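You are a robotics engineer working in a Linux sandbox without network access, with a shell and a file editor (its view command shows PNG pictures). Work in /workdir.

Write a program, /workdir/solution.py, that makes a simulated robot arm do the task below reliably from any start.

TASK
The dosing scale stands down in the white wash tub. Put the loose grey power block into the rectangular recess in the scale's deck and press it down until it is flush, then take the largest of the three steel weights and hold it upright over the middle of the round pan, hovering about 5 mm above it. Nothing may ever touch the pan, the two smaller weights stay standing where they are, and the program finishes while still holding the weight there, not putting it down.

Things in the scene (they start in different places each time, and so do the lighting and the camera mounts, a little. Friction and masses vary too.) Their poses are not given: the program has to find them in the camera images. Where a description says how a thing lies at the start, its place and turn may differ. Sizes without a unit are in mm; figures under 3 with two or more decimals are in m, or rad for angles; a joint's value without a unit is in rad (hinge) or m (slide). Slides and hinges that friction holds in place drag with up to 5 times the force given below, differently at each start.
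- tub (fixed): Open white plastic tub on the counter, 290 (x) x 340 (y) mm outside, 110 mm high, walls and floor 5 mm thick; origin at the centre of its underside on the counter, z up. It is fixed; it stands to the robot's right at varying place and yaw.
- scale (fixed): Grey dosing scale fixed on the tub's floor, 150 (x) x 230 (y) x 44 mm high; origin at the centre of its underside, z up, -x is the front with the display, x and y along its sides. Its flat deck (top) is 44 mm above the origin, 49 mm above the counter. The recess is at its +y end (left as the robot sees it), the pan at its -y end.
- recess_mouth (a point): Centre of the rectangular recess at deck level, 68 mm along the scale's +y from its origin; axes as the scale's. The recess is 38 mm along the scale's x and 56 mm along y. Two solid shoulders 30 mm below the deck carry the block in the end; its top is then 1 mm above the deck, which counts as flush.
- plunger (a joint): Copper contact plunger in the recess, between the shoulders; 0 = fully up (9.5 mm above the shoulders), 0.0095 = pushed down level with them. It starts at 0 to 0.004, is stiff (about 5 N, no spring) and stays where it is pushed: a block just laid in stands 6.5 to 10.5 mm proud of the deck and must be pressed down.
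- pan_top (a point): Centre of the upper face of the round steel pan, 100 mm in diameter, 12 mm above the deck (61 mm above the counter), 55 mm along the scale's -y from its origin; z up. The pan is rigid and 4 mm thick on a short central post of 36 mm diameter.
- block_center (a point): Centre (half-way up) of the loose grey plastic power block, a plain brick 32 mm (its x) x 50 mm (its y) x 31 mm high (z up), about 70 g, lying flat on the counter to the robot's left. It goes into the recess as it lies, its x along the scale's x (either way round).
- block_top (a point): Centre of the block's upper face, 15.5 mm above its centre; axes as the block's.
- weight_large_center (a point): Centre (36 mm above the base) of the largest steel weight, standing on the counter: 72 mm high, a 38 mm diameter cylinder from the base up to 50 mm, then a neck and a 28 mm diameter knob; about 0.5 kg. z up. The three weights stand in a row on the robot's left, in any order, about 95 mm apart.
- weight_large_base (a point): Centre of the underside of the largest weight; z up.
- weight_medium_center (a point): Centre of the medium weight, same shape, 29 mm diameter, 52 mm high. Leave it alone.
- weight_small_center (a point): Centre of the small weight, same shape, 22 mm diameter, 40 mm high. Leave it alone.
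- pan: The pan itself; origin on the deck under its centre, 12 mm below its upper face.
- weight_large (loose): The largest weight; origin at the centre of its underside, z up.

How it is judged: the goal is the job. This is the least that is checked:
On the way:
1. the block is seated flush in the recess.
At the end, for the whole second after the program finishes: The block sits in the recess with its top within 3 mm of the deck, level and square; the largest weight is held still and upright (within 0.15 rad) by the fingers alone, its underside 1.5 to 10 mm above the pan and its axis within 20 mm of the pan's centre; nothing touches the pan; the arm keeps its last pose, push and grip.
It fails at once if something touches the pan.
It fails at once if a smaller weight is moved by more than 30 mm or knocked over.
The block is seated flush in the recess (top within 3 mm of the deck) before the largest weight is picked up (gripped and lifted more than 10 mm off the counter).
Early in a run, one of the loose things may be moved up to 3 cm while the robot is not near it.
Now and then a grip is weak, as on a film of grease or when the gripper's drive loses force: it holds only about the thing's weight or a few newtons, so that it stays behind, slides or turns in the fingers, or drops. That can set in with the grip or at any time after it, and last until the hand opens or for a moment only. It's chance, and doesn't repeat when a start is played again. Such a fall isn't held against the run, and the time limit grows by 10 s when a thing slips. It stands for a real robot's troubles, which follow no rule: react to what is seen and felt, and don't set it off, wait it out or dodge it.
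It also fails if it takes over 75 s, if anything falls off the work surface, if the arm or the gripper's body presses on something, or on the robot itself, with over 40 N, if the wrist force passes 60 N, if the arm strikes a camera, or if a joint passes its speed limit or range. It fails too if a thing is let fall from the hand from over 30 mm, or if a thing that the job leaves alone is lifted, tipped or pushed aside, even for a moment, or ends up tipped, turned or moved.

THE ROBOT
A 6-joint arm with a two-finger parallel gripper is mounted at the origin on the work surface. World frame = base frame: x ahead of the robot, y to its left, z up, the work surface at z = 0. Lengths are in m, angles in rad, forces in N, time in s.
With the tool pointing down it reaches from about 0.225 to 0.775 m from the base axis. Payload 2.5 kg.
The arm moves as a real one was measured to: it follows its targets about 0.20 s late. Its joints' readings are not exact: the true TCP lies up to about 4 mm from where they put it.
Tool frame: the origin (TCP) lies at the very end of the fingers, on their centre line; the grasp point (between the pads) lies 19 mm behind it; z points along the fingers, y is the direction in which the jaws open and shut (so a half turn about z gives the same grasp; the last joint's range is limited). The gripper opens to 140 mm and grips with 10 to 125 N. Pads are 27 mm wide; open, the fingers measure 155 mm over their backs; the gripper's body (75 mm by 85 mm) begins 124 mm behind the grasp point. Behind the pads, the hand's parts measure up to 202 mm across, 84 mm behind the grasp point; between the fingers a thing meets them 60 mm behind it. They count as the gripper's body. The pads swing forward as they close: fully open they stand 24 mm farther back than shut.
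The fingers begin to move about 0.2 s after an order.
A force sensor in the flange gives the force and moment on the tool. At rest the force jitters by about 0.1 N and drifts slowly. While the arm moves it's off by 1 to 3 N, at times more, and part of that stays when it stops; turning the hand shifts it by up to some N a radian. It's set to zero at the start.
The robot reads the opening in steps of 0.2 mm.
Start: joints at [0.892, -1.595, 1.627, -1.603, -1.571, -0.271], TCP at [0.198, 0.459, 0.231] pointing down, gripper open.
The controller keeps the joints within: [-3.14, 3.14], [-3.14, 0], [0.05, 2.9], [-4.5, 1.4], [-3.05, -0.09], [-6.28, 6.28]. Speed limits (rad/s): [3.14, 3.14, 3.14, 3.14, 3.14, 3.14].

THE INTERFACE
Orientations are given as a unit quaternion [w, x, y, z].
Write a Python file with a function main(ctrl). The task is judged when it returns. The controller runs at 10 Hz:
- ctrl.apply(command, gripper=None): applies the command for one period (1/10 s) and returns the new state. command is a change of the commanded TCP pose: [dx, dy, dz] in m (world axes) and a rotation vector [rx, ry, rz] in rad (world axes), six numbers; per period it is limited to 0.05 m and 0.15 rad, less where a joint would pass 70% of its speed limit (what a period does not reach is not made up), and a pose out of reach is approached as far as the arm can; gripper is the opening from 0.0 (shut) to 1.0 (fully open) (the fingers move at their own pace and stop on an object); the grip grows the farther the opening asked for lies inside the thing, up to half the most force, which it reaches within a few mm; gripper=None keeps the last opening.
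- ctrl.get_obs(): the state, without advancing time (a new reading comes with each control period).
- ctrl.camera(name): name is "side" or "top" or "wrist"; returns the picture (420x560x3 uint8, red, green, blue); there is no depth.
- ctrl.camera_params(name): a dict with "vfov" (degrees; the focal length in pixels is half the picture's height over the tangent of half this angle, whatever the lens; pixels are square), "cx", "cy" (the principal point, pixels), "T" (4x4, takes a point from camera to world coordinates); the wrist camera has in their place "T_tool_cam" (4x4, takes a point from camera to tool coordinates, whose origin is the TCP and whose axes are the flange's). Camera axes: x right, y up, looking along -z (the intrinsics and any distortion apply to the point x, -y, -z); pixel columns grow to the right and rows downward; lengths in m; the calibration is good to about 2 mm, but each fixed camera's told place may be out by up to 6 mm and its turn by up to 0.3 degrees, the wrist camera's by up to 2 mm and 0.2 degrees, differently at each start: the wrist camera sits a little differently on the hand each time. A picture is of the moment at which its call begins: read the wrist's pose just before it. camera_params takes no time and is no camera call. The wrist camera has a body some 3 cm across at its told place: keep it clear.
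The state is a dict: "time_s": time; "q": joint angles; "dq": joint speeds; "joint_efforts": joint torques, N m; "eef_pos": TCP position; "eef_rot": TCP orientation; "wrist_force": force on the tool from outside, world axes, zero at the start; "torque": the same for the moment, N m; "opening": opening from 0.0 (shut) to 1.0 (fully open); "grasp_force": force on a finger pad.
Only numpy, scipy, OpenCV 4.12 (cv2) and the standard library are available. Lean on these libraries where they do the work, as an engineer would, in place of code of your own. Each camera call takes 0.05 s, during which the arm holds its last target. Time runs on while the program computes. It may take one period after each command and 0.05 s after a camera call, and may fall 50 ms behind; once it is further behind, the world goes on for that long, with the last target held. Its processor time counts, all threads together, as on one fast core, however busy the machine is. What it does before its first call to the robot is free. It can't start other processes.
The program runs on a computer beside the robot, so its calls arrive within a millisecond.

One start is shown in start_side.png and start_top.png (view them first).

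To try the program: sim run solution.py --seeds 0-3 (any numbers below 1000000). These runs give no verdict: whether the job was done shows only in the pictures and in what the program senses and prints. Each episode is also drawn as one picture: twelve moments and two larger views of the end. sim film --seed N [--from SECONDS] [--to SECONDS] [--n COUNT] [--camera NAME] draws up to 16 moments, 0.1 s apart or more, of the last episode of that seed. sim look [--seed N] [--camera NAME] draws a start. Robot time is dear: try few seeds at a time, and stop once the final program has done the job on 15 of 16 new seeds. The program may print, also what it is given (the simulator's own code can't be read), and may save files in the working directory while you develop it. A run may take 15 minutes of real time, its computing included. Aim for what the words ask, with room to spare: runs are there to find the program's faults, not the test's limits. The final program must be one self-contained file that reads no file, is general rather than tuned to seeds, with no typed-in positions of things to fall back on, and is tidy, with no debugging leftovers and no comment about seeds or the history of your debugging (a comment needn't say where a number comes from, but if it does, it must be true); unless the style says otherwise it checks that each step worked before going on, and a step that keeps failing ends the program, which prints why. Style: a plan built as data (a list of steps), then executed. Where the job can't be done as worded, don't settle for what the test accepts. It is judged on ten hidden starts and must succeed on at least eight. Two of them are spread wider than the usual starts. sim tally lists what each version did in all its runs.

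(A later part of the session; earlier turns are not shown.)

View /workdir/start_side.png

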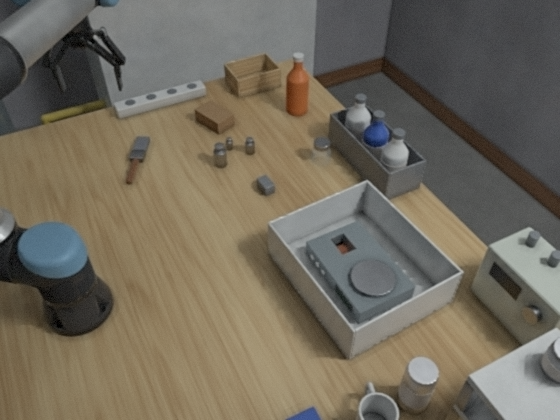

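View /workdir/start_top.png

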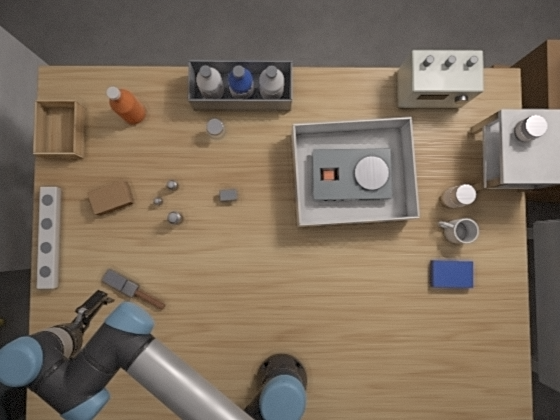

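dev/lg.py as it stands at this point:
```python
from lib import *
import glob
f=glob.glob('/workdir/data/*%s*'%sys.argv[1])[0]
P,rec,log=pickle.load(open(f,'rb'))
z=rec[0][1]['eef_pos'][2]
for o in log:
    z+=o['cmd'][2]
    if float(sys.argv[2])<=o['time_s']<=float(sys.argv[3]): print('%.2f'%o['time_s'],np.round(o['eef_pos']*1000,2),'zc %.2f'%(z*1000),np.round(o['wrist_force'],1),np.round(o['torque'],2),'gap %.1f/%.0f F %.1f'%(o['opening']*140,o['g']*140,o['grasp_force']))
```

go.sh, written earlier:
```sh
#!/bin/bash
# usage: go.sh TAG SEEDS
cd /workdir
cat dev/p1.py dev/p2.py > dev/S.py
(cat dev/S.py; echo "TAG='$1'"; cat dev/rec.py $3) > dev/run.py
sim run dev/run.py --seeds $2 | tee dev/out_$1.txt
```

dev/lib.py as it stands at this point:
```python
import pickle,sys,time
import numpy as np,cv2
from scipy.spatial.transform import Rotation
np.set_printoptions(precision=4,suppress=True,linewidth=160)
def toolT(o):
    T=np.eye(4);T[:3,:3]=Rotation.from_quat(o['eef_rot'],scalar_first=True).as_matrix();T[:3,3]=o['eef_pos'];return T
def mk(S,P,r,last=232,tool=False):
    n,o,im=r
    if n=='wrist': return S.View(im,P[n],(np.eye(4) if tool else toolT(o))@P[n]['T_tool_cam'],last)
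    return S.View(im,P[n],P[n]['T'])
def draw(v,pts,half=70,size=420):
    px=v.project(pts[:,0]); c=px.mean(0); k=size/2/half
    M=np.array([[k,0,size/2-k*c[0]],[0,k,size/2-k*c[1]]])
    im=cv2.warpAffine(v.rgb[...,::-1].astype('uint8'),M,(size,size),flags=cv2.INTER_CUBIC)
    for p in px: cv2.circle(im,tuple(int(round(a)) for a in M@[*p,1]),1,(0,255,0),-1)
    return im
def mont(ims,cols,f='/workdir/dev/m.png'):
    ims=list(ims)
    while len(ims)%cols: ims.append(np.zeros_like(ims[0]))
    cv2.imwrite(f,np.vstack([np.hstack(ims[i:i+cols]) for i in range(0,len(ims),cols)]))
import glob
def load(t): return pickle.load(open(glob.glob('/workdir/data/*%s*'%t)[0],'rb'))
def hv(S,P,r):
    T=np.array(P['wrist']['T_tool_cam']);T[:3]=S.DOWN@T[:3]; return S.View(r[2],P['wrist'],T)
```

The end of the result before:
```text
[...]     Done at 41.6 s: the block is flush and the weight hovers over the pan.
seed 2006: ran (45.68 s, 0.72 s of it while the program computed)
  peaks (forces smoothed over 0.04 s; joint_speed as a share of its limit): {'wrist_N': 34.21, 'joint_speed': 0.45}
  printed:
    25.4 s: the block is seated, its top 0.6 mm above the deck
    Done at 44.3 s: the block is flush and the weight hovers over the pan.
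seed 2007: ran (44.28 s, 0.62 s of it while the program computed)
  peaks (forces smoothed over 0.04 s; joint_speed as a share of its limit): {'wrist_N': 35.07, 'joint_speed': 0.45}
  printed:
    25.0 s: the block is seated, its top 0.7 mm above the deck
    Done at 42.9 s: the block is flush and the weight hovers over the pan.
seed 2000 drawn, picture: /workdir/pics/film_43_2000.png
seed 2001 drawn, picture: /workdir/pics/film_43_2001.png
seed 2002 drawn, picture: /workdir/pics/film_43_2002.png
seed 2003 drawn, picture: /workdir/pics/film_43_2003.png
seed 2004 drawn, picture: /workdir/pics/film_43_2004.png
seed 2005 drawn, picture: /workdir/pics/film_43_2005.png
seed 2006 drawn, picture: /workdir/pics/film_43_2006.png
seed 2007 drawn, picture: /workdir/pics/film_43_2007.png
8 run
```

```bash
cd /workdir/dev; ./go.sh k 2003 | grep -e peaks -e REC -e contact -e proud -e could -e knob; n=$(grep -o 'run_k_.*' out_k.txt); python3 lg.py $n 0 80 | awk '{l=$0; gsub(/[\[\]]/," "); if ($9>6) print l}' | head -40
```

```text
  peaks (forces smoothed over 0.04 s; joint_speed as a share of its limit): {'wrist_N': 36.24, 'joint_speed': 0.49}
    REC run_k_09e95b
       contact 0.002045479561754396 0.017445892823812138
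       proud 0.0007643838444043038 deck 0.002161308182785787
       knob 0.07485054042161599 0.0017130312740314194
15.93 [435.37  -8.3   50.88] zc 49.80 [-3.9 -0.8  8.5] [0.39 1.11 0.05] gap 28.7/10 F 70.2
16.02 [435.42  -8.28  50.75] zc 50.88 [-7.2 -0.1 14.9] [0.67 2.08 0.06] gap 28.7/10 F 75.4
16.12 [435.39  -8.27  50.85] zc 50.88 [-4.2 -1.   7.4] [0.38 1.22 0.03] gap 28.7/10 F 69.9
18.73 [434.69  -8.09  59.28] zc 57.31 [-2.1 -1.3 10.2] [0.31 0.72 0.01] gap 0.0/0 F 4.9
18.82 [434.72  -8.11  58.53] zc 56.48 [-2.2 -1.1 10. ] [0.31 0.73 0.02] gap 0.0/0 F 4.9
18.93 [434.75  -8.11  57.72] zc 55.64 [-2.1 -1.2  9.8] [0.3  0.73 0.  ] gap 0.0/0 F 4.9
19.02 [434.74  -8.1   56.88] zc 54.80 [-2.  -1.1  9.7] [0.32 0.72 0.01] gap 0.0/0 F 4.9
19.12 [434.75  -8.13  56.08] zc 54.41 [-2.  -1.2  9.7] [0.31 0.7  0.  ] gap 0.0/0 F 4.9
19.23 [434.74  -8.12  55.4 ] zc 54.01 [-2.3 -1.1 10.1] [0.31 0.71 0.01] gap 0.0/0 F 4.9
19.32 [434.75  -8.11  54.93] zc 53.62 [-2.3 -1.  10. ] [0.3  0.7  0.01] gap 0.0/0 F 4.9
19.43 [434.75  -8.14  54.5 ] zc 53.22 [-2.6 -1.4  9.8] [0.29 0.69 0.02] gap 0.0/0 F 4.9
19.52 [434.74  -8.09  54.08] zc 52.83 [-2.  -1.1  9.8] [0.3 0.7 0. ] gap 0.0/0 F 4.9
19.62 [434.74  -8.11  53.69] zc 52.43 [-2.1 -1.1  9.7] [0.31 0.71 0.02] gap 0.0/0 F 4.9
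19.73 [434.75  -8.12  53.3 ] zc 52.04 [-2.2 -0.9  9.7] [0.29 0.71 0.02] gap 0.0/0 F 4.9
19.82 [434.73  -8.12  52.87] zc 51.64 [-2.3 -0.8  9.6] [0.31 0.7  0.01] gap 0.0/0 F 4.9
19.93 [434.78  -8.1   52.52] zc 51.24 [-2.7 -1.   9.6] [0.3  0.69 0.02] gap 0.0/0 F 4.9
20.02 [434.76  -8.11  52.1 ] zc 50.85 [-2.2 -1.  10.1] [0.3  0.7  0.01] gap 0.0/0 F 4.9
20.12 [434.77  -8.12  51.71] zc 50.45 [-3.3 -0.4 13. ] [0.41 1.03 0.01] gap 0.0/0 F 6.6
20.23 [434.95  -8.17  51.63] zc 50.06 [-6.5  0.5 21.9] [0.74 2.13 0.01] gap 0.0/0 F 10.8
20.32 [435.01  -8.18  51.53] zc 49.66 [-10.2   1.5  31.1] [ 1.13  3.51 -0.01] gap 0.0/0 F 15.5
20.43 [435.03  -8.17  51.52] zc 51.53 [-11.5   1.8  33.3] [ 1.24  3.98 -0.  ] gap 0.0/0 F 16.5
20.52 [434.86  -8.14  51.65] zc 51.53 [-5.  -0.3 15. ] [0.49 1.54 0.01] gap 0.0/0 F 7.5
20.62 [434.76  -8.13  51.73] zc 51.53 [-0.9 -1.7  6.8] [0.12 0.23 0.01] gap 0.0/0 F 3.2
22.52 [479.05  -1.89  50.94] zc 49.73 [-4.7 -0.7 11.9] [0.45 1.51 0.02] gap -0.0/0 F 5.8
22.62 [479.13  -1.93  50.92] zc 50.94 [-7.2 -0.1 17.2] [ 0.65  2.47 -0.  ] gap -0.0/0 F 8.5
22.73 [479.05  -1.88  50.96] zc 50.94 [-4.  -0.9  8.1] [0.32 1.23 0.01] gap -0.0/0 F 4.1
```

```bash
cd /workdir; sim run solution.py --seeds 2008-2015 | grep -v -e printed; python3 - <<'E'
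import cv2,glob,numpy as np
fs=[sorted(glob.glob('/workdir/pics/film_*_%d.png'%s))[0] for s in range(2000,2016)]
ims=[cv2.resize(cv2.imread(f)[675:],(660,248),interpolation=cv2.INTER_AREA) for f in fs]
for s,i in zip(range(2000,2016),ims): cv2.putText(i,str(s),(5,240),0,.6,(0,255,255),2)
ims+= [np.zeros_like(ims[0])]*2
cv2.imwrite('/workdir/dev/m.png',np.vstack([np.hstack(ims[i:i+3]) for i in range(0,18,3)]))
E
```

View /workdir/dev/m.png

```bash
cd /workdir; sim tally
```

```text
seed 2008: ran (50.21 s, 0.71 s of it while the program computed)
  peaks (forces smoothed over 0.04 s; joint_speed as a share of its limit): {'wrist_N': 38.75, 'joint_speed': 0.47}
    11.6 s: could not lift the block: the grip has gone weak
    30.8 s: the block is seated, its top 0.8 mm above the deck
    Done at 48.9 s: the block is flush and the weight hovers over the pan.
seed 2009: ran (42.65 s, 0.7 s of it while the program computed)
  peaks (forces smoothed over 0.04 s; joint_speed as a share of its limit): {'wrist_N': 33.89, 'joint_speed': 0.43}
    23.5 s: the block is seated, its top 0.7 mm above the deck
    Done at 41.3 s: the block is flush and the weight hovers over the pan.
seed 2010: ran (45.23 s, 0.68 s of it while the program computed)
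  peaks (forces smoothed over 0.04 s; joint_speed as a share of its limit): {'wrist_N': 32.91, 'joint_speed': 0.46}
    24.9 s: the block is seated, its top 0.7 mm above the deck
    Done at 43.9 s: the block is flush and the weight hovers over the pan.
seed 2011: ran (44.86 s, 0.71 s of it while the program computed)
  peaks (forces smoothed over 0.04 s; joint_speed as a share of its limit): {'wrist_N': 33.93, 'joint_speed': 0.44}
    25.2 s: the block is seated, its top 0.6 mm above the deck
    Done at 43.5 s: the block is flush and the weight hovers over the pan.
seed 2012: ran (61.38 s, 0.72 s of it while the program computed)
  peaks (forces smoothed over 0.04 s; joint_speed as a share of its limit): {'wrist_N': 33.69, 'joint_speed': 0.41}
    24.2 s: the block is seated, its top 0.7 mm above the deck
    39.5 s: could not hover the weight over the pan: the largest weight has slid or turned in the fingers
    50.3 s: could not lift the weight: the largest weight has slid or turned in the fingers
    Done at 60.0 s: the block is flush and the weight hovers over the pan.
seed 2013: ran (56.92 s, 0.62 s of it while the program computed)
  peaks (forces smoothed over 0.04 s; joint_speed as a share of its limit): {'wrist_N': 33.83, 'joint_speed': 0.49}
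    27.5 s: the block is seated, its top 0.7 mm above the deck
    41.5 s: could not carry the weight to the scale: the largest weight has slid or turned in the fingers
    Done at 55.6 s: the block is flush and the weight hovers over the pan.
seed 2014: ran (42.55 s, 0.7 s of it while the program computed)
  peaks (forces smoothed over 0.04 s; joint_speed as a share of its limit): {'wrist_N': 35.5, 'joint_speed': 0.42}
    24.1 s: the block is seated, its top 0.7 mm above the deck
    Done at 41.2 s: the block is flush and the weight hovers over the pan.
seed 2015: ran (45.17 s, 0.62 s of it while the program computed)
  peaks (forces smoothed over 0.04 s; joint_speed as a share of its limit): {'wrist_N': 37.17, 'joint_speed': 0.49}
    25.4 s: the block is seated, its top 0.7 mm above the deck
    Done at 43.8 s: the block is flush and the weight hovers over the pan.
seed 2008 drawn, picture: /workdir/pics/film_52_2008.png
seed 2009 drawn, picture: /workdir/pics/film_52_2009.png
seed 2010 drawn, picture: /workdir/pics/film_52_2010.png
seed 2011 drawn, picture: /workdir/pics/film_52_2011.png
seed 2012 drawn, picture: /workdir/pics/film_52_2012.png
seed 2013 drawn, picture: /workdir/pics/film_52_2013.png
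seed 2014 drawn, picture: /workdir/pics/film_52_2014.png
seed 2015 drawn, picture: /workdir/pics/film_52_2015.png
8 run
```

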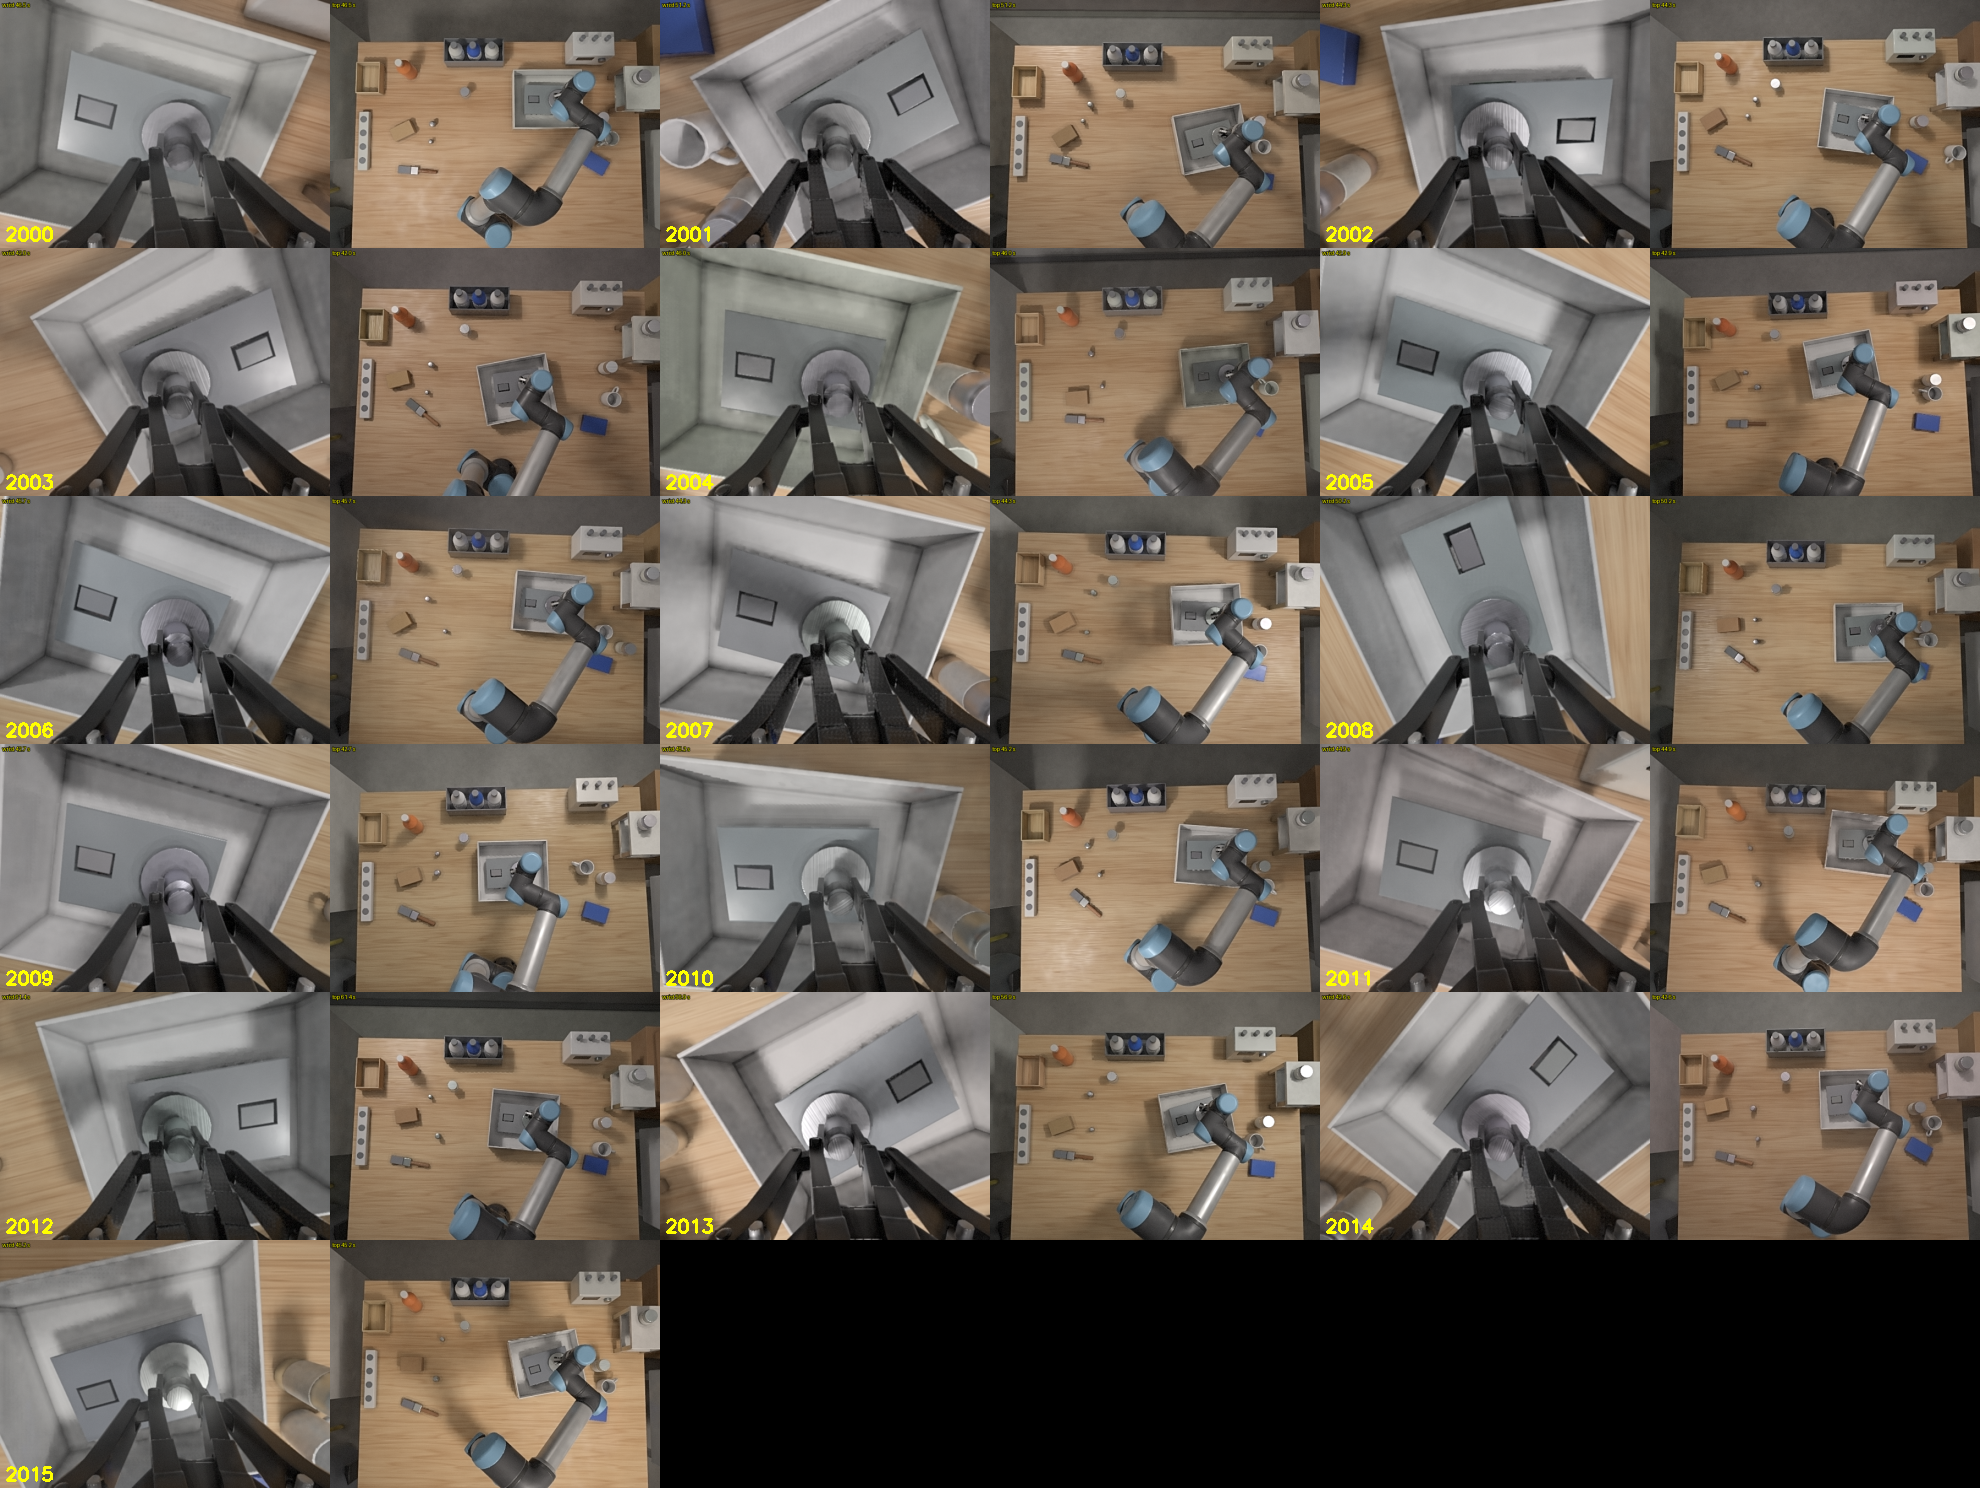

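```text
versions 1-6: 13 runs
version 7, dev/run.py: 6 runs, on seeds 2-7; peak wrist force 36 N, highest fall 3 mm, largest shift of a thing to be left alone 0 mm
version 8, dev/run.py: 8 runs, on seeds 8-15; peak wrist force 38 N, highest fall 2 mm, largest shift of a thing to be left alone 0 mm
version 9, dev/run.py: 1 runs, on seeds 16; peak wrist force 35 N, highest fall 8 mm, largest shift of a thing to be left alone 0 mm
version 10, dev/run.py: 1 runs, on seeds 17; peak wrist force 10 N, highest fall 15 mm, largest shift of a thing to be left alone 0 mm
version 11, dev/run.py: 1 runs, on seeds 18; peak wrist force 58 N, highest fall 7 mm, largest shift of a thing to be left alone 0 mm
version 12, dev/run.py: 1 runs, on seeds 19; peak wrist force 36 N, highest fall 2 mm, largest shift of a thing to be left alone 0 mm
version 13, dev/run.py: 1 runs, on seeds 124; peak wrist force 32 N, highest fall 0 mm, largest shift of a thing to be left alone 0 mm
version 14, dev/run.py: 1 runs, on seeds 111; peak wrist force 34 N, highest fall 1 mm, largest shift of a thing to be left alone 0 mm
version 15, dev/run.py: 1 runs, on seeds 135; peak wrist force 36 N, highest fall 15 mm, largest shift of a thing to be left alone 0 mm
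version 16, dev/run.py: 1 runs, on seeds 115; peak wrist force 36 N, highest fall 1 mm, largest shift of a thing to be left alone 0 mm
version 17, solution.py as it stands: 16 runs, on seeds 2000-2015; peak wrist force 44 N, highest fall 3 mm, largest shift of a thing to be left alone 0 mm
version 18, dev/run.py: 1 runs, on seeds 2003; peak wrist force 36 N, highest fall 2 mm, largest shift of a thing to be left alone 0 mm
```

```bash
cd /workdir; sim film --seed 2012 --from 35.5 --to 40.2 --n 12 --camera wrist; sim film --seed 2013 --from 37.5 --to 42 --n 12 --camera wrist; sim film --seed 2012 --from 49.3 --to 50.4 --n 4 --camera wrist
```

```text
picture: /workdir/pics/part_0_2012.png
picture: /workdir/pics/part_1_2013.png
picture: /workdir/pics/part_2_2012.png
```

View /workdir/pics/part_0_2012.png

View /workdir/pics/part_1_2013.png

View /workdir/pics/part_2_2012.png

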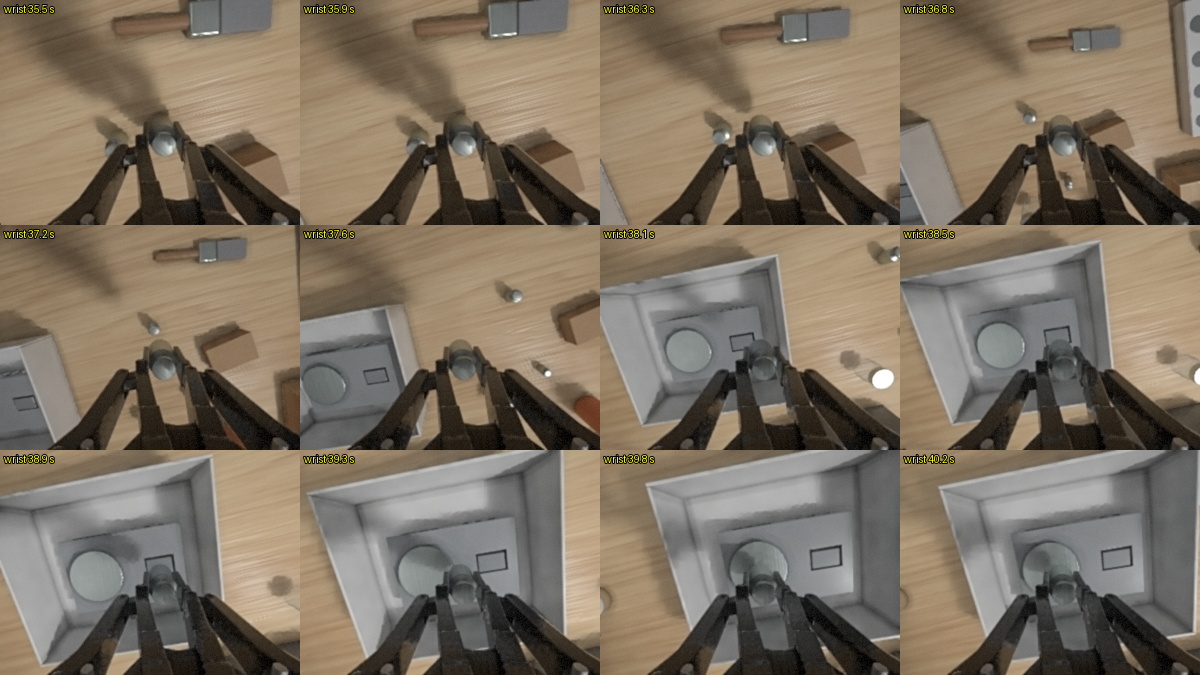

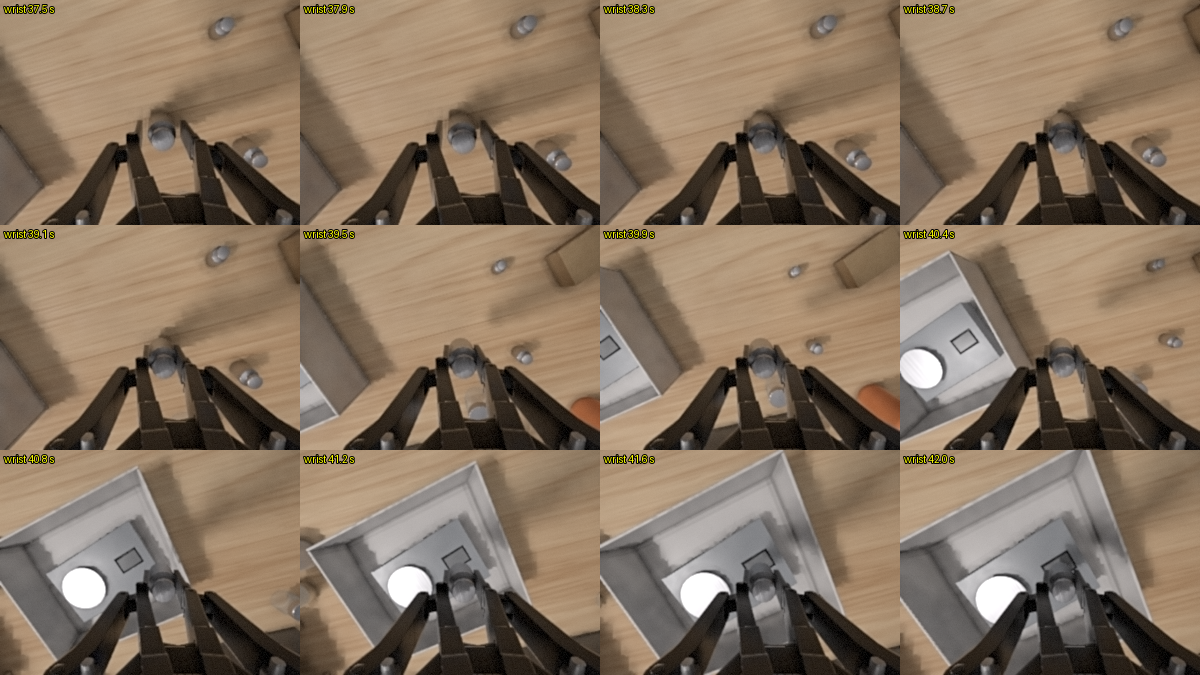

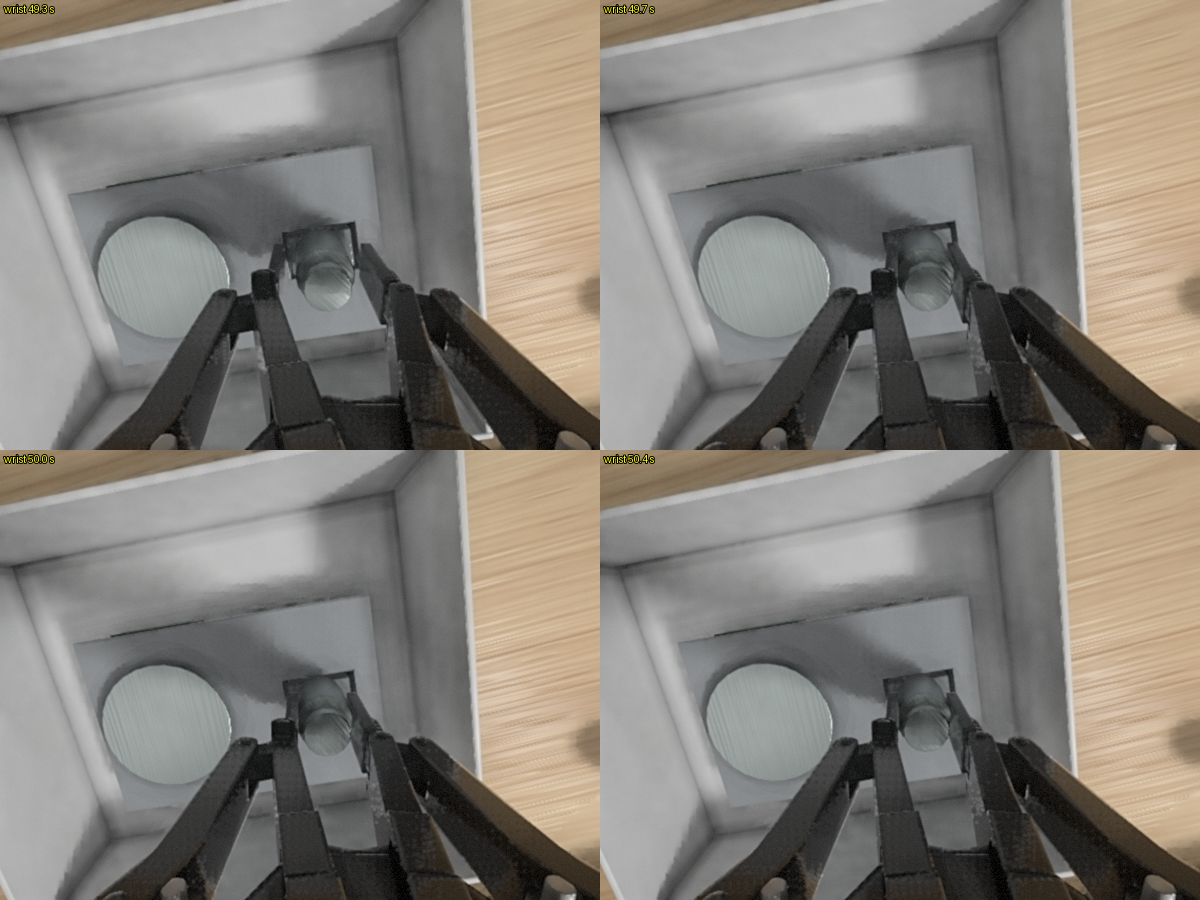

